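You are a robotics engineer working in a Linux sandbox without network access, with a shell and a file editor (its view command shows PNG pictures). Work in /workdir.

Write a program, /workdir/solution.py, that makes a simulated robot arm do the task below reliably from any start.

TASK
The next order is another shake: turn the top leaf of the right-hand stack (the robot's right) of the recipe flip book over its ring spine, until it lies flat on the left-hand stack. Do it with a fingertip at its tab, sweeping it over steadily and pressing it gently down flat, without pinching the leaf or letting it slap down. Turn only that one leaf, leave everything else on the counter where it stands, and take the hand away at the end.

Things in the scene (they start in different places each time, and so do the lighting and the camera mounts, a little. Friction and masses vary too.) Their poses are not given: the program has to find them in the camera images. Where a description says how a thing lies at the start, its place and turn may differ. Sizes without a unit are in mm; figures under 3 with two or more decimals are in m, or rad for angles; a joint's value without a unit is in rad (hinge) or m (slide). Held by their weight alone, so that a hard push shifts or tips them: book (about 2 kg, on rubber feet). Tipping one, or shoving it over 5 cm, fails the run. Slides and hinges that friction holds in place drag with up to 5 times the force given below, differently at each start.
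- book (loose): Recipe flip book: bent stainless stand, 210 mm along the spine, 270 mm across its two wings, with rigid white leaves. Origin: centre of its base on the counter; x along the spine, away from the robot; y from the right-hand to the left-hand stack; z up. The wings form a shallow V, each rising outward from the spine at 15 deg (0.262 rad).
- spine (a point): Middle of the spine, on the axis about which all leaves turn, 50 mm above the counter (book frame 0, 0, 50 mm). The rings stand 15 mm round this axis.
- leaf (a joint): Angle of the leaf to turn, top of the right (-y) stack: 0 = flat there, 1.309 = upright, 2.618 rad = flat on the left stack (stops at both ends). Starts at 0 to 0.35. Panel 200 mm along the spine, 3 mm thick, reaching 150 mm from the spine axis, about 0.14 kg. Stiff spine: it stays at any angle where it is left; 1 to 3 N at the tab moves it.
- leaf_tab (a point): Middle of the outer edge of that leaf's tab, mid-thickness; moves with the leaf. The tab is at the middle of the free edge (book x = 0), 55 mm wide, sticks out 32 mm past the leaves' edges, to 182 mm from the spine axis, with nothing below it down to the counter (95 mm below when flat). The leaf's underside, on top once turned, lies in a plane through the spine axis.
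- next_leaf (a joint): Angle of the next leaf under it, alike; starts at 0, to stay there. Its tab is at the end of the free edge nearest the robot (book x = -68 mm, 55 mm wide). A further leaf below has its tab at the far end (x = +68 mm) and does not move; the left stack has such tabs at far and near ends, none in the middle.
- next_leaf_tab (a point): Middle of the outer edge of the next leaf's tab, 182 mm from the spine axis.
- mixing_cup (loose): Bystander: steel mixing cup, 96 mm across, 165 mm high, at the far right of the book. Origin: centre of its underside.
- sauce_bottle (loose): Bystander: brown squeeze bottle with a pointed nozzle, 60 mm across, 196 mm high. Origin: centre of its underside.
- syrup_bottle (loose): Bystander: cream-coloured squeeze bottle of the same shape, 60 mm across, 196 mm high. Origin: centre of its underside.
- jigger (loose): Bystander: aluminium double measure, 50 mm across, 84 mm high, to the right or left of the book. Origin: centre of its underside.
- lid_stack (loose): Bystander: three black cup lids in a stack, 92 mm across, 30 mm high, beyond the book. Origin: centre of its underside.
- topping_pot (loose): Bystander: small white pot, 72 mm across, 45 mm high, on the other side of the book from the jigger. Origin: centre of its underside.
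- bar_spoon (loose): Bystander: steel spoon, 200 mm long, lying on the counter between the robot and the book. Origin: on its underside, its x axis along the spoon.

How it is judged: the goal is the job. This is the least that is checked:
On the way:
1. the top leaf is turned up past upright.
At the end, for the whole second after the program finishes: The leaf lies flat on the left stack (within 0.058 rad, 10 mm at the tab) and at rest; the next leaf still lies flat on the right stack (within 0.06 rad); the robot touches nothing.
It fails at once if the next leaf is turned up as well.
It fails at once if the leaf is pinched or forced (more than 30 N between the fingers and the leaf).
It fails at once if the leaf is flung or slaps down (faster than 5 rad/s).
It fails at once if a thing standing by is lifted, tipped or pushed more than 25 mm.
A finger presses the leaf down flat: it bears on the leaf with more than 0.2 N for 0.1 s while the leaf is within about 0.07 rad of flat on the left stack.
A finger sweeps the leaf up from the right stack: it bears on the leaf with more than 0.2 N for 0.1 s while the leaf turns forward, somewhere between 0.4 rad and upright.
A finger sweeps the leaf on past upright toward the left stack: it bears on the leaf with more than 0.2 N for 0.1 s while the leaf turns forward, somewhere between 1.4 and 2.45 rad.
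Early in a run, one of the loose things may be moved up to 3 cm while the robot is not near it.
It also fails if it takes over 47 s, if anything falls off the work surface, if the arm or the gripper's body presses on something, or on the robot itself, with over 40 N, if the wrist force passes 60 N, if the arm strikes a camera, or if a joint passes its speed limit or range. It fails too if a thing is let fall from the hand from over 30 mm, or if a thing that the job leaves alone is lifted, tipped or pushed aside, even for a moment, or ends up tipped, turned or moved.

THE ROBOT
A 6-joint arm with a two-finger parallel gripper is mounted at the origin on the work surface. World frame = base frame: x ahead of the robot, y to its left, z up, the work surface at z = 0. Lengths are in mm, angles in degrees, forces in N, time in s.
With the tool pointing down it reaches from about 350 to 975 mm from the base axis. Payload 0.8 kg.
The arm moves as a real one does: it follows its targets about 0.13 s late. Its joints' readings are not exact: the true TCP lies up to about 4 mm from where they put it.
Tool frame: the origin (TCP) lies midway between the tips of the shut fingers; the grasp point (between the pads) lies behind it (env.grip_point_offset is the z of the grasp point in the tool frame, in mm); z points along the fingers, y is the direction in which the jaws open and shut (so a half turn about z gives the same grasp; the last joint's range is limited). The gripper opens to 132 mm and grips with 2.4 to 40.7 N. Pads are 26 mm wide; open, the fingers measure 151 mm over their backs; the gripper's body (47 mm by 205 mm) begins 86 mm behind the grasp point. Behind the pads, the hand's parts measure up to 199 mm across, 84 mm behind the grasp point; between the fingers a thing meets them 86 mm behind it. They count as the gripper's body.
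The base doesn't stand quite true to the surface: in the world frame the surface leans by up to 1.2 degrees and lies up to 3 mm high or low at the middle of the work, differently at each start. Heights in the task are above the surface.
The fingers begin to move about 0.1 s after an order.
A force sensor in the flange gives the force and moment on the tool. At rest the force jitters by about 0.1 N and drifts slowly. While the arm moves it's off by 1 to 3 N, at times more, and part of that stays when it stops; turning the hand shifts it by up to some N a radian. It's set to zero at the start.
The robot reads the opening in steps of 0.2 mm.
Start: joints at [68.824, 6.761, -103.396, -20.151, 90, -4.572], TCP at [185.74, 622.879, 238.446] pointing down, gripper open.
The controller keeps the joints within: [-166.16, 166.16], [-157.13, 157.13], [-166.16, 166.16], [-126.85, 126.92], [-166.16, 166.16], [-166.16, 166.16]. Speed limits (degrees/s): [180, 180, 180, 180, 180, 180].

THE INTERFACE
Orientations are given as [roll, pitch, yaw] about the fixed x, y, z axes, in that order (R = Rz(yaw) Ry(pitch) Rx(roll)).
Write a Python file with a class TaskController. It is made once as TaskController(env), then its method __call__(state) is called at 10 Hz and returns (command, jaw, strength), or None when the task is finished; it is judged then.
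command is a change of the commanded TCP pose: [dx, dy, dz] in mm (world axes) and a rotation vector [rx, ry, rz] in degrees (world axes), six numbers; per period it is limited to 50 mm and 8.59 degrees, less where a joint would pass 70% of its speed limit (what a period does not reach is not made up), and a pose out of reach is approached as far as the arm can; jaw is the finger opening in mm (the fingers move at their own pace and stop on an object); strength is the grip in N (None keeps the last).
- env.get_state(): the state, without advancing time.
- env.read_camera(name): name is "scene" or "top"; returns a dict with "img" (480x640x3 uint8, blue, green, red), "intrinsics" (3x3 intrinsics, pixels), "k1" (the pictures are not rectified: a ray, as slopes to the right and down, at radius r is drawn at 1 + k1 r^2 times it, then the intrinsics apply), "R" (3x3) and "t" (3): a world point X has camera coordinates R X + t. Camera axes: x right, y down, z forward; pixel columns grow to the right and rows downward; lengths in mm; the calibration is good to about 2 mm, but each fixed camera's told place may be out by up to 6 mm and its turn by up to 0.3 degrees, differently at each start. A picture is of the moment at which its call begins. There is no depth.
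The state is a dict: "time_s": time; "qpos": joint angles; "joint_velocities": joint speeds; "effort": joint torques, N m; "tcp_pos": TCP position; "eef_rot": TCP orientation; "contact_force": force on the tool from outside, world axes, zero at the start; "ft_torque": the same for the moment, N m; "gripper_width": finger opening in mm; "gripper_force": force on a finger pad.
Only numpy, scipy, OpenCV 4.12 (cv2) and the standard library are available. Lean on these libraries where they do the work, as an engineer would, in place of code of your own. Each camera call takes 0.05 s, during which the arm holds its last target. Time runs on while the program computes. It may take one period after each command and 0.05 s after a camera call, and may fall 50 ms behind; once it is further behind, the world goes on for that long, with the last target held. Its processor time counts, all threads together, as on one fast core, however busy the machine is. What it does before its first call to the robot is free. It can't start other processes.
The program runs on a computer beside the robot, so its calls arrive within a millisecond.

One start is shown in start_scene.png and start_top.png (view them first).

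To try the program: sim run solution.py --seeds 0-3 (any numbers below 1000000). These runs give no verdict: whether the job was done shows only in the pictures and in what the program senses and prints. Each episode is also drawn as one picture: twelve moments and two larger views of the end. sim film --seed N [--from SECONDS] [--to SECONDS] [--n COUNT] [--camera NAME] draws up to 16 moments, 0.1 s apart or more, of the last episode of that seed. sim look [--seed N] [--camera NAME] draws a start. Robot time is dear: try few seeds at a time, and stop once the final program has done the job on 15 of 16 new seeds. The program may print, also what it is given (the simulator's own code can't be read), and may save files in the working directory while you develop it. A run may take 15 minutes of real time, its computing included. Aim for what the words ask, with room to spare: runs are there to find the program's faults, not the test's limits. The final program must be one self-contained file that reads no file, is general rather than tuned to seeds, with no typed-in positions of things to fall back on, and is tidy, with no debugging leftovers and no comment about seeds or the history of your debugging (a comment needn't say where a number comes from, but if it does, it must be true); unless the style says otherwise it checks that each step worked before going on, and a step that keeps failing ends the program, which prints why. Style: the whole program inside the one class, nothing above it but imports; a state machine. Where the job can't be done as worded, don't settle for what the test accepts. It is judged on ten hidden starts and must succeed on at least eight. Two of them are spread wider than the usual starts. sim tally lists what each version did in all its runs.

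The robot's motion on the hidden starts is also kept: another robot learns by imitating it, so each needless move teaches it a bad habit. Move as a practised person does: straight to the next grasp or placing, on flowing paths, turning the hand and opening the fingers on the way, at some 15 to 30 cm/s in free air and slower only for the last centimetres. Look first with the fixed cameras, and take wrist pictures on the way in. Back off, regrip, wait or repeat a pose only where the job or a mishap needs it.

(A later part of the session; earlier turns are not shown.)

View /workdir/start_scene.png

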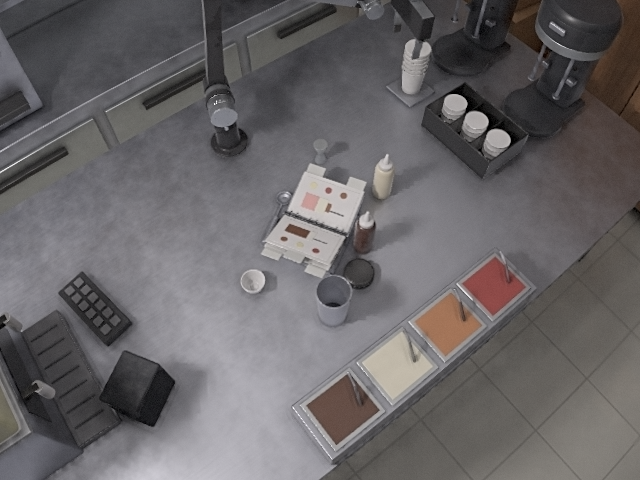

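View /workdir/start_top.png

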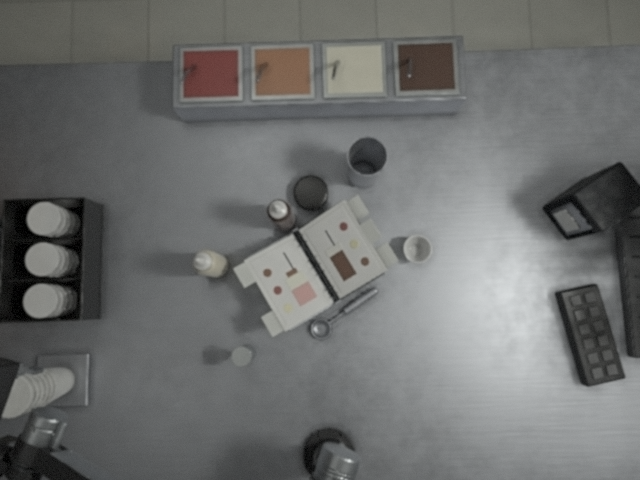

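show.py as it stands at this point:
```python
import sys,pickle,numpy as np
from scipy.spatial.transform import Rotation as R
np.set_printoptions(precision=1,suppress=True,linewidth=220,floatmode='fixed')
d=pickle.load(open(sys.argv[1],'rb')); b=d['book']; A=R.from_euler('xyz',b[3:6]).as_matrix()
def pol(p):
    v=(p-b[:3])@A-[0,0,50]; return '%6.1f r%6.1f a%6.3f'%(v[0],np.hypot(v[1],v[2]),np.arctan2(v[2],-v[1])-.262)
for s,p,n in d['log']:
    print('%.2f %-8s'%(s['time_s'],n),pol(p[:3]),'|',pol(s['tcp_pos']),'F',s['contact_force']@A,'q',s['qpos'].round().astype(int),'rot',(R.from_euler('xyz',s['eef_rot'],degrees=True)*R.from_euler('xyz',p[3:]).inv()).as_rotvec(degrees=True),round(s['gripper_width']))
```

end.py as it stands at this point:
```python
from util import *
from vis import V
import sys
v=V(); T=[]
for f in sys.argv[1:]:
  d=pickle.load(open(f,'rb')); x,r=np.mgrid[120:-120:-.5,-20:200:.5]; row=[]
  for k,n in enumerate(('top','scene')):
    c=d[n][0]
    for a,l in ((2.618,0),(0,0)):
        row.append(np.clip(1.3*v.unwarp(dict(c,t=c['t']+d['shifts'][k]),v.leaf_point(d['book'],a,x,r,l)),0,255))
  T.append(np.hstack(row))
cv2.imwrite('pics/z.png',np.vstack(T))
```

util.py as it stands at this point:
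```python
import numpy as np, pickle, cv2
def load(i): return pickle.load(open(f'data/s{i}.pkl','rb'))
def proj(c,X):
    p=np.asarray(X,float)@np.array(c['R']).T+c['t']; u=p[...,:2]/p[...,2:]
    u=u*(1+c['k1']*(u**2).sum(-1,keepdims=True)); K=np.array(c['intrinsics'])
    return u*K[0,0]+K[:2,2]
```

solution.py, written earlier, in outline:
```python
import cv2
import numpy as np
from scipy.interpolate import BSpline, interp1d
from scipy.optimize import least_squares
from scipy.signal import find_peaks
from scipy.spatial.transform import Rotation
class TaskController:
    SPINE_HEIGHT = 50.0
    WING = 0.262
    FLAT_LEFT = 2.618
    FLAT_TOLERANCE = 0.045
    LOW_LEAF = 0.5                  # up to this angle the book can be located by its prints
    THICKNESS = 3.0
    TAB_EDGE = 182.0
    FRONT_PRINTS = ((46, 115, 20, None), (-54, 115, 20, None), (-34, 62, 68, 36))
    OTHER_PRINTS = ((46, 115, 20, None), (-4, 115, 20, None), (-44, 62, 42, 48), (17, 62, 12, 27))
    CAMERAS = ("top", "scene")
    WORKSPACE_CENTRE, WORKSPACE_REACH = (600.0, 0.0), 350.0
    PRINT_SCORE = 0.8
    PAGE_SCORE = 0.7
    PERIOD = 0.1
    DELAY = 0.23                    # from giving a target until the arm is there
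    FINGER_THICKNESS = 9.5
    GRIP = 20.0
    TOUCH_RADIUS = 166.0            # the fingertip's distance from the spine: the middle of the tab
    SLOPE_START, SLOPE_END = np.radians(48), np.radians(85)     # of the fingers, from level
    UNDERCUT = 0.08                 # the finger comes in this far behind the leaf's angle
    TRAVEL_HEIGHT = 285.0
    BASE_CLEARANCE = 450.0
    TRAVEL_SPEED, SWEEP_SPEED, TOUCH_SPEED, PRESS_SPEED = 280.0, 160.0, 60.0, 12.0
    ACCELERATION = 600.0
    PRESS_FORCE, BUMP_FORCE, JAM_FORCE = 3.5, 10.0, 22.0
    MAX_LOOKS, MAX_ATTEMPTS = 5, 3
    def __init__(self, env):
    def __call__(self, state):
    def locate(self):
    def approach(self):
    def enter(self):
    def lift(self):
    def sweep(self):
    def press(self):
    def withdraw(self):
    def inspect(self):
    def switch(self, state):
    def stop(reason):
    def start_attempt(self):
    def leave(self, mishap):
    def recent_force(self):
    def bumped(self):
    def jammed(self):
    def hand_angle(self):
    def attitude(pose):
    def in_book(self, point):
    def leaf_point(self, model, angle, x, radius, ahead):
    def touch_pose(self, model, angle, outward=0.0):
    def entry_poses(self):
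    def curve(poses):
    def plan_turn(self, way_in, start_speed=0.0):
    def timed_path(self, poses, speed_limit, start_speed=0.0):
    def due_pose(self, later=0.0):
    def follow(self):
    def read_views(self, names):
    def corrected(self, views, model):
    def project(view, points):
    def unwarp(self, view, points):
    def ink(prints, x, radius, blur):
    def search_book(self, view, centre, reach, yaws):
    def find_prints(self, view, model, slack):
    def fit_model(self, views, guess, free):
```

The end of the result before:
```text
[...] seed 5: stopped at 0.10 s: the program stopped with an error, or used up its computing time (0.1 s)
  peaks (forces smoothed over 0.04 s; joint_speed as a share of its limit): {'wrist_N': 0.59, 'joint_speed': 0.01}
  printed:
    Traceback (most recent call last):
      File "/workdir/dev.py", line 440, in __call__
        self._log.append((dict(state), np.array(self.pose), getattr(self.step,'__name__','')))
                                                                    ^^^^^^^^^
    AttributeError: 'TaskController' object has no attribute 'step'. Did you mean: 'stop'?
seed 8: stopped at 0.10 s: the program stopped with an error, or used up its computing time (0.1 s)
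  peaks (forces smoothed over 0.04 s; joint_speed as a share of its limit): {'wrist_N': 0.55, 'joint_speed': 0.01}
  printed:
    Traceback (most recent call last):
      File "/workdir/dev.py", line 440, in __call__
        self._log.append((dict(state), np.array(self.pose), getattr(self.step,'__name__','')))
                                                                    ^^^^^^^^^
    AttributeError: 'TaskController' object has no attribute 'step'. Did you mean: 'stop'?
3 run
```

```bash
cd /workdir; sed -i 's/self.step,/self.state,/; s/book=self.book, shifts=self.shifts/book=self.model[:7], shifts=self.model[7:].reshape(2,3)/; s/np.round(self.book,2)/np.round(self.model[:7],2)/' wrap.txt; cat solution.py wrap.txt > dev.py; sim run dev.py --seeds 1,5,8; ls -t data/r_*; python3 show.py data/r_739991.pkl | tail -n +22
```

```text
seed 1: ran (11.12 s, 0.23 s of it while the program computed)
  peaks (forces smoothed over 0.04 s; joint_speed as a share of its limit): {'wrist_N': 10.5, 'joint_speed': 0.33}
  printed:
    Done: the leaf is seen at 2.59 rad, the next leaf at 0.01 rad.
    data/r_739991.pkl [428.07, 82.6, -1.27, 0.0, 0.0, 0.32, 0.11]
seed 5: ran (11.22 s, 0.23 s of it while the program computed)
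  peaks (forces smoothed over 0.04 s; joint_speed as a share of its limit): {'wrist_N': 9.33, 'joint_speed': 0.23}
  printed:
    Done: the leaf is seen at 2.59 rad, the next leaf at -0.00 rad.
    data/r_550778.pkl [601.69, 30.3, -1.15, 0.01, -0.0, 0.06, 0.01]
seed 8: ran (17.54 s, 0.44 s of it while the program computed)
  peaks (forces smoothed over 0.04 s; joint_speed as a share of its limit): {'wrist_N': 17.13, 'joint_speed': 0.24}
  printed:
    Trying again: the leaf is not seen lying flat on the left stack.
    Trying again: the leaf is not seen lying flat on the left stack.
    Stopped: the leaf is not seen lying flat on the left stack.
    data/r_867160.pkl [520.46, 117.84, -0.68, -0.0, 0.0, 0.59, 2.42]
seed 1 drawn, picture: /workdir/pics/film_23_1.png
seed 5 drawn, picture: /workdir/pics/film_23_5.png
seed 8 drawn, picture: /workdir/pics/film_23_8.png
3 run
data/r_867160.pkl
data/r_739991.pkl
data/r_550778.pkl
data/r_431621.pkl
2.20 approach    1.3 r 242.3 a 1.539 |   -8.1 r 255.9 a 1.753 F [-0.9 -0.1 -3.0] q [   8  -22 -121    4  109  -35] rot [-3.0 -2.9  3.5] 0
2.30 approach    2.8 r 237.0 a 1.425 |   -5.1 r 246.6 a 1.652 F [-0.8 -0.5 -1.5] q [   4  -21 -120    6  110  -38] rot [-3.1 -2.9  3.5] 0
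2.40 approach    4.0 r 234.5 a 1.308 |   -2.4 r 239.6 a 1.543 F [-2.3 -1.4 -0.5] q [   0  -20 -119    8  110  -40] rot [-3.2 -2.7  3.5] 0
2.50 approach    4.8 r 234.7 a 1.189 |    0.0 r 235.3 a 1.429 F [-1.6 -0.1 -1.9] q [  -3  -18 -117    9  111  -43] rot [-3.3 -2.6  3.5] 0
2.60 approach    5.3 r 237.4 a 1.072 |    1.9 r 233.6 a 1.312 F [-2.9  0.3 -1.7] q [  -7  -17 -116   10  111  -45] rot [-3.4 -2.5  3.5] 0
2.70 approach    5.3 r 242.0 a 0.958 |    3.3 r 234.3 a 1.195 F [-3.1 -1.3 -1.2] q [ -10  -15 -114   12  112  -47] rot [-3.4 -2.3  3.6] 0
2.80 approach    5.0 r 248.0 a 0.847 |    4.3 r 237.3 a 1.079 F [-3.3 -0.8 -0.9] q [ -14  -13 -113   13  112  -49] rot [-3.5 -2.2  3.5] 0
2.90 approach    4.3 r 254.2 a 0.739 |    4.7 r 242.1 a 0.966 F [-3.6  0.2 -2.4] q [ -17  -10 -111   14  112  -50] rot [-3.6 -2.0  3.5] 0
3.00 approach    3.3 r 259.0 a 0.633 |    4.8 r 248.2 a 0.856 F [-4.6 -0.4 -2.5] q [ -20   -8 -110   15  113  -52] rot [-3.6 -1.9  3.4] 0
3.10 approach    2.3 r 260.4 a 0.539 |    4.4 r 254.7 a 0.750 F [-3.7 -0.7 -2.5] q [ -23   -6 -108   15  113  -53] rot [-3.3 -1.7  3.0] 0
3.20 enter       1.5 r 258.0 a 0.448 |    3.1 r 260.1 a 0.646 F [-2.0 -0.8 -3.5] q [ -25   -3 -107   15  114  -55] rot [-2.9 -1.4  2.3] 0
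3.35 enter       0.9 r 251.8 a 0.352 |   -3.6 r 265.0 a 0.514 F [-8.0 -2.4 -3.7] q [ -28    0 -107   14  113  -56] rot [-2.7 -0.5  1.0] 0
3.45 enter       0.4 r 242.0 a 0.251 |    4.3 r 261.4 a 0.462 F [-5.0 -0.5 -1.7] q [ -29    2 -107   13  115  -56] rot [-2.2 -1.1  1.1] 0
3.55 enter       0.1 r 229.3 a 0.151 |    7.0 r 258.8 a 0.376 F [-4.4 -0.1 -3.2] q [ -30    4 -107   11  115  -56] rot [-2.0 -1.3  0.6] 0
3.65 enter      -0.0 r 214.8 a 0.061 |    5.1 r 254.9 a 0.275 F [-4.3 -0.9 -3.8] q [ -31    6 -108    8  116  -57] rot [-1.6 -1.4 -0.5] 0
3.75 enter      -0.1 r 199.7 a-0.011 |    4.4 r 240.1 a 0.181 F [-1.5 -0.1 -3.3] q [ -31    7 -110    5  116  -56] rot [-1.0 -1.3 -0.9] 0
3.85 enter      -0.1 r 185.6 a-0.055 |    3.0 r 225.5 a 0.094 F [-2.8 -0.1 -4.0] q [ -31    9 -113    1  116  -56] rot [-0.9 -1.2 -1.2] 0
3.95 enter      -0.1 r 175.5 a-0.072 |   -0.3 r 211.5 a 0.017 F [-6.1 -1.0 -5.8] q [ -31    9 -115   -2  116  -55] rot [-1.0 -0.9 -1.4] 0
4.05 lift       -0.1 r 171.7 a-0.065 |    0.1 r 195.8 a-0.027 F [-4.1  0.4 -3.1] q [ -30    9 -117   -4  117  -55] rot [-0.8 -0.9 -1.5] 0
4.15 lift       -0.1 r 171.4 a-0.032 |    0.7 r 183.3 a-0.055 F [-3.9 -0.6 -2.7] q [ -29    9 -118   -5  118  -54] rot [-0.6 -0.9 -1.5] 0
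4.25 lift       -0.1 r 171.1 a 0.002 |   -0.1 r 173.4 a-0.066 F [-4.7 -0.7 -4.1] q [ -28    9 -119   -6  118  -54] rot [-0.3 -0.5 -1.3] 0
4.35 lift       -0.1 r 170.8 a 0.037 |    2.1 r 170.0 a-0.040 F [-4.1 -0.2 -3.1] q [ -28    8 -119   -6  118  -54] rot [-0.2 -0.8 -1.1] 0
4.45 lift       -0.1 r 170.4 a 0.077 |    2.6 r 168.6 a-0.005 F [-2.4 -1.3 -6.9] q [ -28    8 -119   -5  118  -54] rot [-0.4 -0.9 -1.0] 0
4.55 lift       -0.1 r 169.9 a 0.130 |    2.4 r 167.9 a 0.029 F [ 0.6 -1.6 -7.9] q [ -28    7 -119   -5  119  -53] rot [-0.1 -0.9 -1.2] 0
4.65 lift       -0.1 r 169.2 a 0.203 |    0.0 r 167.0 a 0.065 F [-0.6 -2.7 -8.4] q [ -28    6 -119   -4  118  -53] rot [-0.1 -0.7 -1.1] 0
4.75 lift       -0.1 r 168.3 a 0.295 |   -0.6 r 166.0 a 0.119 F [-0.1 -1.4 -8.4] q [ -27    5 -119   -3  119  -53] rot [ 0.0 -0.6 -1.2] 0
4.85 lift       -0.1 r 167.4 a 0.390 |   -1.5 r 165.2 a 0.188 F [-0.1 -2.1 -8.7] q [ -27    4 -119   -1  119  -53] rot [ 0.0 -0.6 -1.1] 0
4.95 lift       -0.1 r 166.5 a 0.485 |   -2.2 r 164.6 a 0.274 F [-1.8 -2.3 -9.5] q [ -27    2 -119    0  119  -52] rot [ 0.0 -0.5 -1.1] 0
5.05 lift       -0.1 r 165.7 a 0.580 |   -2.7 r 164.3 a 0.366 F [-2.6 -1.1 -9.6] q [ -26    0 -119    2  119  -52] rot [ 0.2 -0.3 -1.0] 0
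5.15 lift       -0.1 r 164.9 a 0.676 |   -3.3 r 164.8 a 0.457 F [-2.6 -1.3 -9.6] q [ -25   -1 -119    3  119  -51] rot [ 0.5  0.1 -0.8] 0
5.25 lift       -0.1 r 164.2 a 0.773 |   -3.7 r 166.5 a 0.544 F [ -3.4  -0.4 -11.6] q [ -24   -3 -120    3  119  -50] rot [ 0.8  0.4 -0.6] 0
5.35 sweep      -0.1 r 163.5 a 0.870 |   -4.0 r 167.4 a 0.624 F [ -3.2  -3.8 -11.3] q [ -23   -5 -120    4  119  -48] rot [ 1.3  0.6 -0.8] 0
5.50 sweep      -0.1 r 162.9 a 0.967 |   -3.6 r 166.6 a 0.736 F [ -4.4  -3.8 -10.0] q [ -22   -7 -121    3  119  -46] rot [ 1.6  0.7 -0.7] 0
5.60 sweep      -0.1 r 162.4 a 1.065 |   -3.1 r 166.0 a 0.811 F [-6.2 -3.2 -7.6] q [ -20   -9 -122    2  118  -45] rot [ 2.3  0.6 -0.2] 0
5.70 sweep      -0.1 r 161.9 a 1.163 |   -2.8 r 165.4 a 0.894 F [-7.8 -5.7 -6.0] q [ -18  -11 -123    1  118  -42] rot [ 2.5  0.8 -0.2] 0
5.80 sweep      -0.0 r 161.4 a 1.261 |   -2.4 r 164.7 a 0.981 F [-8.6 -6.1 -3.2] q [ -16  -13 -124   -1  117  -39] rot [ 2.7  0.9 -0.1] 0
5.90 sweep      -0.0 r 161.0 a 1.360 |   -1.5 r 164.0 a 1.073 F [-10.2  -5.4  -1.8] q [ -14  -15 -126   -3  116  -36] rot [ 2.9  0.8 -0.2] 0
6.00 sweep      -0.0 r 160.6 a 1.458 |    0.2 r 162.8 a 1.174 F [-10.9  -6.5  -0.3] q [ -12  -17 -127   -5  115  -33] rot [ 3.4  0.7 -0.3] 0
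6.10 sweep      -0.0 r 160.2 a 1.557 |    1.6 r 161.8 a 1.274 F [-9.7 -4.9 -0.1] q [  -9  -19 -129   -8  113  -30] rot [ 3.7  0.6 -0.3] 0
6.20 sweep      -0.0 r 159.8 a 1.657 |    2.4 r 160.9 a 1.376 F [-10.0  -3.9   1.1] q [  -6  -20 -130  -11  112  -26] rot [ 4.0  0.5 -0.3] 0
6.30 sweep      -0.0 r 159.4 a 1.756 |    2.9 r 160.0 a 1.478 F [-9.4 -5.0  0.4] q [  -3  -21 -131  -13  110  -22] rot [ 4.1  0.4 -0.3] 0
6.40 sweep      -0.0 r 159.1 a 1.856 |    3.1 r 159.2 a 1.581 F [-9.0 -3.5  1.7] q [   0  -22 -133  -16  108  -19] rot [ 4.1  0.3 -0.3] 0
6.50 sweep      -0.0 r 158.7 a 1.956 |    3.3 r 158.4 a 1.682 F [-8.6 -5.2  0.4] q [   3  -22 -134  -19  106  -15] rot [ 3.9  0.1 -0.2] 0
6.60 sweep      -0.0 r 158.4 a 2.056 |    3.3 r 157.6 a 1.778 F [-6.5 -4.5 -0.9] q [   6  -22 -135  -22  104  -12] rot [ 3.5 -0.2 -0.2] 0
6.70 sweep      -0.0 r 158.0 a 2.157 |    3.4 r 157.1 a 1.864 F [-8.4 -6.8  0.5] q [   9  -22 -136  -24  101   -9] rot [ 2.7 -0.7 -0.2] 0
6.80 sweep      -0.0 r 157.6 a 2.257 |    3.5 r 156.3 a 1.961 F [-6.4 -4.8 -1.2] q [  12  -21 -137  -27   99   -6] rot [ 2.1 -1.0 -0.2] 0
6.90 sweep      -0.0 r 157.4 a 2.350 |    3.5 r 155.6 a 2.060 F [-5.9 -5.7 -0.1] q [  14  -20 -138  -29   97   -4] rot [ 1.5 -1.4 -0.2] 0
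7.00 sweep      -0.0 r 157.2 a 2.417 |    3.7 r 155.3 a 2.160 F [-5.7 -5.4  0.8] q [  16  -19 -139  -32   96   -2] rot [ 0.8 -1.7 -0.2] 0
7.10 sweep      -0.0 r 157.0 a 2.462 |    4.1 r 155.8 a 2.251 F [-5.1 -4.4  1.6] q [  18  -17 -140  -34   95    0] rot [ 0.2 -2.1 -0.2] 0
7.20 sweep      -0.0 r 157.0 a 2.494 |    4.1 r 155.3 a 2.319 F [-4.9 -4.9  1.1] q [  19  -16 -140  -36   94    1] rot [-0.3 -2.4 -0.2] 0
7.30 sweep      -0.0 r 156.9 a 2.516 |    4.1 r 156.8 a 2.371 F [-4.5 -5.0  1.3] q [  20  -15 -141  -38   94    2] rot [-0.2 -2.5 -0.2] 0
7.40 sweep      -0.0 r 156.9 a 2.531 |    4.1 r 156.7 a 2.402 F [-3.6 -5.0  2.0] q [  20  -15 -141  -39   94    2] rot [-0.4 -2.7 -0.2] 0
7.50 sweep      -0.0 r 156.9 a 2.542 |    4.0 r 156.6 a 2.423 F [-3.2 -4.7  2.7] q [  21  -14 -141  -40   94    3] rot [-0.5 -2.8 -0.2] 0
7.60 sweep      -0.0 r 156.8 a 2.551 |    3.8 r 157.3 a 2.438 F [-2.9 -4.5  2.1] q [  21  -14 -141  -40   94    3] rot [-0.4 -2.9 -0.3] 0
7.70 sweep      -0.0 r 156.8 a 2.559 |    3.5 r 158.0 a 2.450 F [-2.5 -4.9  2.9] q [  21  -14 -141  -41   94    3] rot [-0.3 -2.9 -0.4] 0
7.80 press      -0.0 r 156.8 a 2.567 |    2.8 r 158.8 a 2.465 F [-2.1 -4.0  3.4] q [  21  -14 -142  -41   94    3] rot [-0.1 -2.9 -0.3] 0
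7.90 press      -0.0 r 156.8 a 2.575 |    2.4 r 159.0 a 2.477 F [-0.9 -4.1  2.9] q [  21  -13 -142  -41   94    3] rot [-0.1 -2.9 -0.4] 0
8.00 press      -0.0 r 156.8 a 2.582 |    1.4 r 159.8 a 2.493 F [-0.9 -3.3  3.4] q [  21  -13 -142  -41   94    3] rot [ 0.1 -2.7 -0.4] 0
8.10 press      -0.0 r 156.8 a 2.590 |    0.8 r 160.1 a 2.510 F [-0.9 -3.1  3.4] q [  22  -13 -142  -42   94    4] rot [ 0.1 -2.5 -0.4] 0
8.20 press      -0.0 r 156.8 a 2.597 |   -0.1 r 160.6 a 2.527 F [ 0.3 -2.3  2.9] q [  22  -13 -142  -42   94    4] rot [ 0.2 -2.3 -0.4] 0
8.30 press      -0.0 r 156.7 a 2.605 |   -1.2 r 161.0 a 2.545 F [-0.5 -2.1  3.7] q [  22  -12 -142  -42   94    4] rot [ 0.3 -2.1 -0.4] 0
8.40 press      -0.0 r 156.7 a 2.613 |   -1.8 r 161.0 a 2.559 F [ 0.7 -2.3  3.5] q [  22  -12 -142  -42   94    4] rot [ 0.2 -1.9 -1.0] 0
8.50 withdraw   -0.0 r 157.3 a 2.586 |   -2.4 r 161.2 a 2.571 F [-1.5 -2.8  7.0] q [  22  -12 -143  -43   95    4] rot [ 0.3 -1.9 -0.8] 0
8.60 withdraw   -0.0 r 159.1 a 2.536 |   -2.1 r 161.3 a 2.572 F [-4.5 -2.6  9.6] q [  22  -12 -142  -43   94    4] rot [ 0.2 -2.0 -0.1] 0
8.70 withdraw   -0.0 r 163.1 a 2.455 |   -3.6 r 161.5 a 2.571 F [ 1.0 -2.2  3.4] q [  22  -12 -142  -42   95    5] rot [ 0.2 -1.6 -0.9] 0
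8.80 withdraw   -0.1 r 170.4 a 2.350 |  -10.4 r 163.8 a 2.571 F [-1.4 -1.5  1.2] q [  22  -13 -143  -40   95    4] rot [ 0.3 -0.4 -0.7] 0
8.90 withdraw   -0.1 r 181.5 a 2.235 |  -19.8 r 168.2 a 2.560 F [-5.1  0.5 -2.6] q [  22  -15 -143  -37   96    4] rot [ 0.5  1.2 -0.4] 0
9.00 withdraw   -0.1 r 192.2 a 2.151 |  -19.5 r 175.4 a 2.469 F [-4.2  0.1 -1.3] q [  22  -17 -141  -34   96    4] rot [0.5 1.1 0.0] 0
9.10 withdraw   -0.1 r 200.7 a 2.096 |  -18.3 r 185.9 a 2.363 F [-4.6  0.3 -0.6] q [  22  -19 -140  -31   96    4] rot [0.6 0.9 0.4] 0
9.20 withdraw   -0.1 r 206.0 a 2.066 |  -17.4 r 194.7 a 2.272 F [-3.2  0.5  0.6] q [  22  -21 -138  -27   96    3] rot [0.7 0.8 0.3] 0
9.30 withdraw   -0.2 r 207.8 a 2.056 |  -16.9 r 202.9 a 2.210 F [-3.2  1.2  0.0] q [  22  -22 -137  -25   96    3] rot [0.8 0.8 0.3] 0
9.40 inspect    -0.2 r 207.8 a 2.056 |  -16.5 r 207.8 a 2.170 F [-4.4  1.5 -1.3] q [  22  -23 -136  -23   96    3] rot [0.7 0.7 0.4] 0
```

```bash
cd /workdir; python3 show.py data/r_867160.pkl | sed -n 40,125p | cut -c1-92,125-150; python3 end.py data/r_867160.pkl data/r_739991.pkl data/r_550778.pkl 2>/dev/null
cat > te.py <<'E'
from util import *
import sys
from solution import TaskController as T
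np.set_printoptions(precision=3,suppress=True,linewidth=200)
for f in sys.argv[1:]:
    d=pickle.load(open(f,'rb')); c=T(None); c.model=np.r_[d['book'],d['shifts'].ravel()]; o=[]
    for n in T.CAMERAS:
        for a0,fc in ((2.618,-1),(0,1)):
            A=a0+np.arange(-.2,.2,.005); s=[c.page_score({n:d[n][0]},c.OTHER_PRINTS,a,0,fc) for a in A]; o+=[A[np.argmax(s)],max(s)]
    print(f,np.array(o))
E
python3 te.py data/r_*
```

View /workdir/pics/z.png

View /workdir/pics/film_23_8.png

```text
4.05 lift        0.2 r 169.6 a 0.172 |   -0.3 r 183.8 a 0.130 F [-0.0  3.2 -0.3] q [-17  23 -1.5] 0
4.15 lift        0.2 r 169.3 a 0.208 |    1.0 r 174.1 a 0.131 F [-0.7  1.8 -0.7] q [-16  22 -1.4] 0
4.25 lift        0.2 r 168.9 a 0.243 |    3.1 r 170.1 a 0.165 F [-0.2  1.5 -0.7] q [-16  22 -1.3] 0
4.35 lift        0.2 r 168.5 a 0.282 |    4.8 r 168.5 a 0.211 F [-0.2  2.3 -0.3] q [-15  21 -1.2] 0
4.45 lift        0.2 r 168.1 a 0.332 |    4.4 r 166.7 a 0.246 F [ 2.2 -0.5 -4.1] q [-15  20 -1.0] 0
4.55 lift        0.2 r 167.4 a 0.403 |    4.1 r 166.3 a 0.284 F [ 3.1  0.9 -4.6] q [-15  20 -1.5] 0
4.65 lift        0.2 r 166.5 a 0.495 |   -0.6 r 165.3 a 0.322 F [ 2.3  0.3 -5.3] q [-15  19 -1.3] 0
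4.75 lift        0.2 r 165.7 a 0.591 |   -3.0 r 165.2 a 0.384 F [ 2.7  0.9 -7.0] q [-15  18 -1.5] 0
4.85 lift        0.1 r 164.9 a 0.688 |   -3.8 r 166.2 a 0.468 F [ 1.8 -0.0 -4.4] q [-14  16 -1.3] 0
4.95 lift        0.1 r 164.1 a 0.785 |   -3.5 r 165.9 a 0.564 F [ 0.4  0.9 -6.0] q [ -13   1  0.4 -1.1] 0
5.05 lift        0.1 r 163.5 a 0.882 |   -3.2 r 165.8 a 0.658 F [-0.2 -0.7 -5.1] q [ -13   1  0.8 -1.0] 0
5.15 lift        0.1 r 162.9 a 0.980 |   -2.8 r 165.7 a 0.751 F [-0.5 -2.7 -4.8] q [ -11   1  1.1 -1.0] 0
5.25 sweep       0.0 r 162.3 a 1.078 |   -2.5 r 165.8 a 0.843 F [ 0.1 -1.8 -4.7] q [ -10      1.3 -0.9] 0
5.40 sweep       0.0 r 161.8 a 1.176 |   -1.9 r 165.9 a 0.953 F [-2.8 -3.9 -2.3] q [  -9      1.1 -0.6] 0
5.50 sweep      -0.0 r 161.4 a 1.275 |   -1.5 r 166.0 a 1.027 F [-4.0 -3.6  0.7] q [  -7      1.3 -0.5] 0
5.60 sweep      -0.0 r 160.9 a 1.374 |   -0.6 r 165.7 a 1.117 F [-4.4 -4.3  2.5] q [  -6      1.4 -0.5] 0
5.70 sweep      -0.0 r 160.5 a 1.473 |    1.0 r 165.1 a 1.218 F [-4.3 -3.0  1.4] q [  -4      1.4 -0.5] 0
5.80 sweep      -0.1 r 160.1 a 1.572 |    2.4 r 164.6 a 1.318 F [-2.5 -1.4  3.0] q [  -2   -  1.3 -0.5] 0
5.90 sweep      -0.1 r 159.7 a 1.672 |    3.5 r 164.2 a 1.421 F [-3.4 -2.0  3.8] q [   0   -  1.2 -0.5] 0
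6.00 sweep      -0.1 r 159.3 a 1.772 |    4.1 r 164.1 a 1.523 F [-3.2 -2.3  4.5] q [   3   -  1.1 -0.5] 0
6.10 sweep      -0.1 r 159.0 a 1.872 |    4.5 r 164.3 a 1.626 F [-4.3 -0.8  5.4] q [   5   -  1.0 -0.4] 0
6.20 sweep      -0.2 r 158.6 a 1.973 |    4.7 r 164.4 a 1.728 F [-2.1  0.4  5.3] q [   7   -  0.7 -0.3] 0
6.30 sweep      -0.2 r 158.2 a 2.073 |    5.0 r 164.6 a 1.827 F [-1.1  0.3  4.5] q [   9   -  0.4 -0.2] 0
6.40 sweep      -0.2 r 157.9 a 2.174 |    5.2 r 164.7 a 1.924 F [-0.4 -0.5  3.1] q [  12   -  0.0 -0.2] 0
6.50 sweep      -0.2 r 157.5 a 2.275 |    5.3 r 164.8 a 2.017 F [ 1.7 -0.7  3.0] q [  14   - -0.5 -0.1] 0
6.60 sweep      -0.2 r 157.2 a 2.365 |    5.5 r 164.9 a 2.094 F [ 1.7 -0.3  3.8] q [  15   - -1.3 -0.1] 0
6.70 sweep      -0.2 r 157.0 a 2.427 |    5.5 r 164.8 a 2.187 F [3.1 0.3 2.1] q [  17   -8 -.8 -0.4] 0
6.80 sweep      -0.2 r 156.9 a 2.469 |    5.5 r 164.5 a 2.271 F [3.5 1.6 3.1] q [  18   -7 -.2 -0.6] 0
6.90 sweep      -0.2 r 156.8 a 2.498 |    5.6 r 164.4 a 2.333 F [3.7 2.0 4.2] q [  19   -6 -.4 -0.6] 0
7.00 sweep      -0.2 r 156.8 a 2.518 |    3.9 r 163.7 a 2.397 F [4.4 2.8 4.8] q [  19   -5 -.1 -0.5] 0
7.10 press      -0.2 r 156.8 a 2.533 |   -0.6 r 161.3 a 2.466 F [3.5 4.1 4.0] q [  20   -5 -.6 -0.4] 0
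7.20 press      -0.2 r 156.7 a 2.543 |   -1.8 r 160.7 a 2.505 F [3.7 3.2 4.0] q [  20   -4 -.6 -0.1] 0
7.30 press      -0.2 r 156.7 a 2.553 |   -2.7 r 160.4 a 2.531 F [4.1 2.9 3.6] q [  21   -4 -.5  0.1] 0
7.40 press      -0.2 r 156.7 a 2.561 |   -4.5 r 159.3 a 2.555 F [2.8 3.9 4.1] q [  21   -3 -.3  0.0] 0
7.50 press      -0.2 r 156.7 a 2.568 |   -4.6 r 159.3 a 2.567 F [3.7 4.8 5.4] q [  21   -3 -.2 -0.0] 0
7.60 press      -0.2 r 156.7 a 2.576 |   -5.6 r 157.9 a 2.579 F [2.5 4.9 5.0] q [  21   -3 -.1 -0.1] 0
7.70 press      -0.2 r 156.7 a 2.584 |   -6.2 r 157.1 a 2.588 F [1.5 5.6 5.0] q [  20   -3 -.0 -0.2] 0
7.80 press      -0.2 r 156.7 a 2.591 |   -6.7 r 155.7 a 2.595 F [1.0 5.4 5.5] q [  20   -3 -.1 -0.3] 0
7.90 press      -0.2 r 156.6 a 2.599 |   -6.7 r 155.1 a 2.600 F [-1.7  5.8  7.1] q [  20   - -1.1 -0.3] 0
8.00 withdraw   -0.2 r 157.2 a 2.572 |   -6.4 r 155.1 a 2.602 F [-6.2  6.5 13.3] q [  20   - -1.2  0.4] 0
8.10 withdraw   -0.3 r 159.2 a 2.522 |   -6.3 r 155.1 a 2.602 F [-8.5  6.6 15.6] q [  20   - -1.2  0.3] 0
8.20 withdraw   -0.3 r 163.3 a 2.442 |   -6.9 r 155.1 a 2.600 F [1.6 5.6 5.0] q [  20   -3 -.1 -0.4] 0
8.30 withdraw   -0.3 r 170.7 a 2.337 |  -15.7 r 147.4 a 2.595 F [ 1.2  3.1 -0.4] q [  20   - -0.4 -0.6] 0
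8.40 withdraw   -0.4 r 182.0 a 2.223 |  -20.9 r 146.8 a 2.548 F [-0.0  3.4 -2.2] q [  20   -  0.3 -0.6] 0
8.50 withdraw   -0.4 r 192.9 a 2.139 |  -19.4 r 148.8 a 2.416 F [-0.6  3.4 -1.9] q [  19   - -0.2 -0.7] 0
8.60 withdraw   -0.4 r 201.4 a 2.086 |  -18.6 r 157.7 a 2.292 F [-0.4  3.1  0.7] q [  19   - -0.3 -0.7] 0
8.70 withdraw   -0.5 r 206.8 a 2.056 |  -17.4 r 168.3 a 2.189 F [ 0.2  2.7 -0.6] q [  19  -1 -0.4 -0.6] 0
8.80 withdraw   -0.5 r 208.6 a 2.046 |  -17.0 r 177.3 a 2.122 F [ 0.3  3.7 -0.3] q [  19  -1 -0.4 -0.6] 0
8.90 enter      -0.4 r 206.3 a 2.054 |  -16.1 r 185.0 a 2.085 F [ 0.6  3.5 -1.5] q [  19  -1 -0.4 -0.7] 0
9.25 enter      -0.4 r 199.4 a 2.080 |   -7.9 r 200.8 a 2.042 F [-0.5  4.2 -1.1] q [  19  -1 -1.3 -0.6] 0
9.35 enter      -0.3 r 188.3 a 2.127 |   -4.2 r 203.6 a 2.048 F [ 0.3  3.7 -0.1] q [  19  -1 -1.9 -0.5] 0
9.45 enter      -0.2 r 174.4 a 2.199 |   -0.1 r 202.1 a 2.073 F [-1.3  3.6 -1.4] q [  20  -1 -2.2 -0.2] 0
9.55 enter      -0.1 r 164.0 a 2.264 |    5.8 r 198.3 a 2.111 F [-0.5  5.1  0.5] q [  20  -1 -2.8  0.1] 0
9.65 enter      -0.0 r 158.0 a 2.308 |    4.4 r 183.9 a 2.176 F [-1.1  2.5 -0.8] q [  20   - -2.5  0.2] 0
9.75 sweep      -0.0 r 157.3 a 2.343 |    3.4 r 172.2 a 2.237 F [ 0.2  2.5 -0.3] q [  19   - -2.0  0.1] 0
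9.85 sweep      -0.0 r 157.2 a 2.381 |    2.8 r 164.5 a 2.281 F [ 0.0  3.1 -0.8] q [  19   - -1.7 -0.0] 0
9.95 sweep      -0.0 r 157.1 a 2.418 |    0.5 r 158.6 a 2.320 F [0.3 3.1 0.1] q [  19   -6 -.4 -0.3] 0
10.05 sweep       0.0 r 157.0 a 2.458 |   -1.3 r 154.2 a 2.354 F [-0.1  3.3 -0.7] q [  18   1 -1.4 -0.7] 0
10.15 sweep      -0.0 r 156.9 a 2.490 |   -2.6 r 151.7 a 2.394 F [-0.2  2.4 -0.7] q [  19   9 -1.4 -0.8] 0
10.25 sweep       0.0 r 156.8 a 2.512 |   -2.9 r 153.2 a 2.443 F [0.6 2.7 0.1] q [  19   -5 1.3 -0.7] 0
10.35 press      -0.0 r 156.8 a 2.528 |   -2.7 r 154.8 a 2.482 F [ 0.2  2.9 -0.6] q [  20   7 -1.3 -0.6] 0
10.45 press       0.0 r 156.8 a 2.539 |   -2.2 r 156.3 a 2.509 F [-0.3  3.2 -0.5] q [  20   7 -1.4 -0.5] 0
10.55 press      -0.0 r 156.8 a 2.548 |   -2.0 r 157.5 a 2.529 F [-0.2  3.4 -0.9] q [  20   6 -1.4 -0.4] 0
10.65 press      -0.0 r 156.7 a 2.556 |   -1.9 r 158.3 a 2.544 F [-0.1  3.3  0.0] q [  21   6 -1.4 -0.3] 0
10.75 press       0.0 r 156.7 a 2.563 |   -1.9 r 158.5 a 2.554 F [ 0.2  3.1 -0.7] q [  21   6 -1.4 -0.2] 0
10.85 press      -0.0 r 156.7 a 2.571 |   -2.0 r 158.1 a 2.562 F [-0.4  3.0 -0.5] q [  21   6 -1.4 -0.3] 0
10.95 press      -0.0 r 156.7 a 2.578 |   -2.0 r 157.8 a 2.568 F [-0.3  3.1 -0.3] q [  21   6 -1.4 -0.3] 0
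11.05 press      -0.0 r 156.7 a 2.586 |   -2.1 r 157.3 a 2.576 F [-0.2  3.2 -0.3] q [  21   6 -1.4 -0.4] 0
11.15 press      -0.0 r 156.7 a 2.593 |   -2.1 r 157.0 a 2.582 F [ 0.1  3.7 -0.7] q [  21   5 -1.4 -0.4] 0
11.25 press      -0.0 r 156.7 a 2.601 |   -2.1 r 156.6 a 2.589 F [ 0.0  3.5 -0.5] q [  21   5 -1.4 -0.5] 0
11.35 press       0.0 r 156.6 a 2.608 |   -2.2 r 156.3 a 2.596 F [-0.2  3.1 -0.7] q [  21   5 -1.4 -0.5] 0
11.45 withdraw   -0.0 r 157.2 a 2.582 |   -1.9 r 156.3 a 2.599 F [-3.8  3.9  3.9] q [  21   5 -1.5 -0.3] 0
11.55 withdraw   -0.0 r 159.1 a 2.532 |   -1.8 r 156.3 a 2.600 F [-6.1  3.5  6.4] q [  21   5 -1.6 -0.3] 0
11.65 withdraw   -0.1 r 163.1 a 2.451 |   -2.3 r 156.4 a 2.598 F [ 1.1  2.6 -0.4] q [  21   5 -1.5 -0.4] 0
11.75 withdraw   -0.1 r 170.3 a 2.345 |   -8.3 r 157.1 a 2.594 F [-0.1  3.3 -1.2] q [  21   1 -0.5 -0.5] 0
11.85 withdraw   -0.1 r 181.5 a 2.230 |   -8.8 r 160.8 a 2.527 F [-0.0  3.4 -0.8] q [  21   2 -0.4 -0.4] 0
11.95 withdraw   -0.2 r 192.2 a 2.146 |   -7.6 r 166.8 a 2.420 F [ 0.5  2.8 -0.9] q [  21   2 -0.6 -0.3] 0
12.05 withdraw   -0.2 r 200.7 a 2.092 |   -7.0 r 175.5 a 2.309 F [ 0.5  2.3 -1.9] q [  20   2 -0.6 -0.3] 0
12.15 withdraw   -0.2 r 206.0 a 2.062 |   -5.9 r 185.7 a 2.212 F [-0.6  4.7 -0.2] q [  20  -3 -0.8 -0.3] 0
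12.25 withdraw   -0.2 r 207.8 a 2.052 |   -5.8 r 194.2 a 2.148 F [-0.6  2.6  0.1] q [  20  -3 -0.9 -0.3] 0
12.35 enter      -0.2 r 205.5 a 2.060 |   -5.8 r 200.0 a 2.110 F [0.3 4.0 0.1] q [  20  -12 0.9 -0.3] 0
12.70 enter      -0.2 r 198.7 a 2.086 |   -3.3 r 206.2 a 2.064 F [ 0.2  3.2 -1.0] q [  20  -3 -1.4 -0.4] 0
12.80 enter      -0.2 r 187.6 a 2.133 |   -2.0 r 205.7 a 2.060 F [-0.8  2.9 -0.4] q [  20  -1 -1.8 -0.4] 0
12.90 enter      -0.1 r 173.7 a 2.204 |    2.9 r 203.7 a 2.062 F [ 0.6  2.8 -0.5] q [  20  -1 -2.6 -0.3] 0
13.00 enter      -0.0 r 163.6 a 2.267 |    5.0 r 195.4 a 2.101 F [ 0.1  2.3 -0.8] q [  20  -1 -2.7 -0.1] 0
13.10 enter      -0.0 r 157.8 a 2.310 |    3.1 r 181.0 a 2.168 F [ 0.2  3.2 -1.5] q [  19   0 -2.3 -0.2] 0
data/r_431621.pkl [ 2.638  0.575 -0.025  0.87   2.618  0.865 -0.02   0.848]
data/r_550778.pkl [ 2.593  0.48  -0.015  0.881  2.598  0.871 -0.015  0.821]
data/r_739991.pkl [ 2.618  0.397 -0.02   0.758  2.593  0.84   0.015  0.767]
data/r_867160.pkl [ 2.698  0.492 -0.2    0.709  2.563  0.824  0.025  0.621]
```

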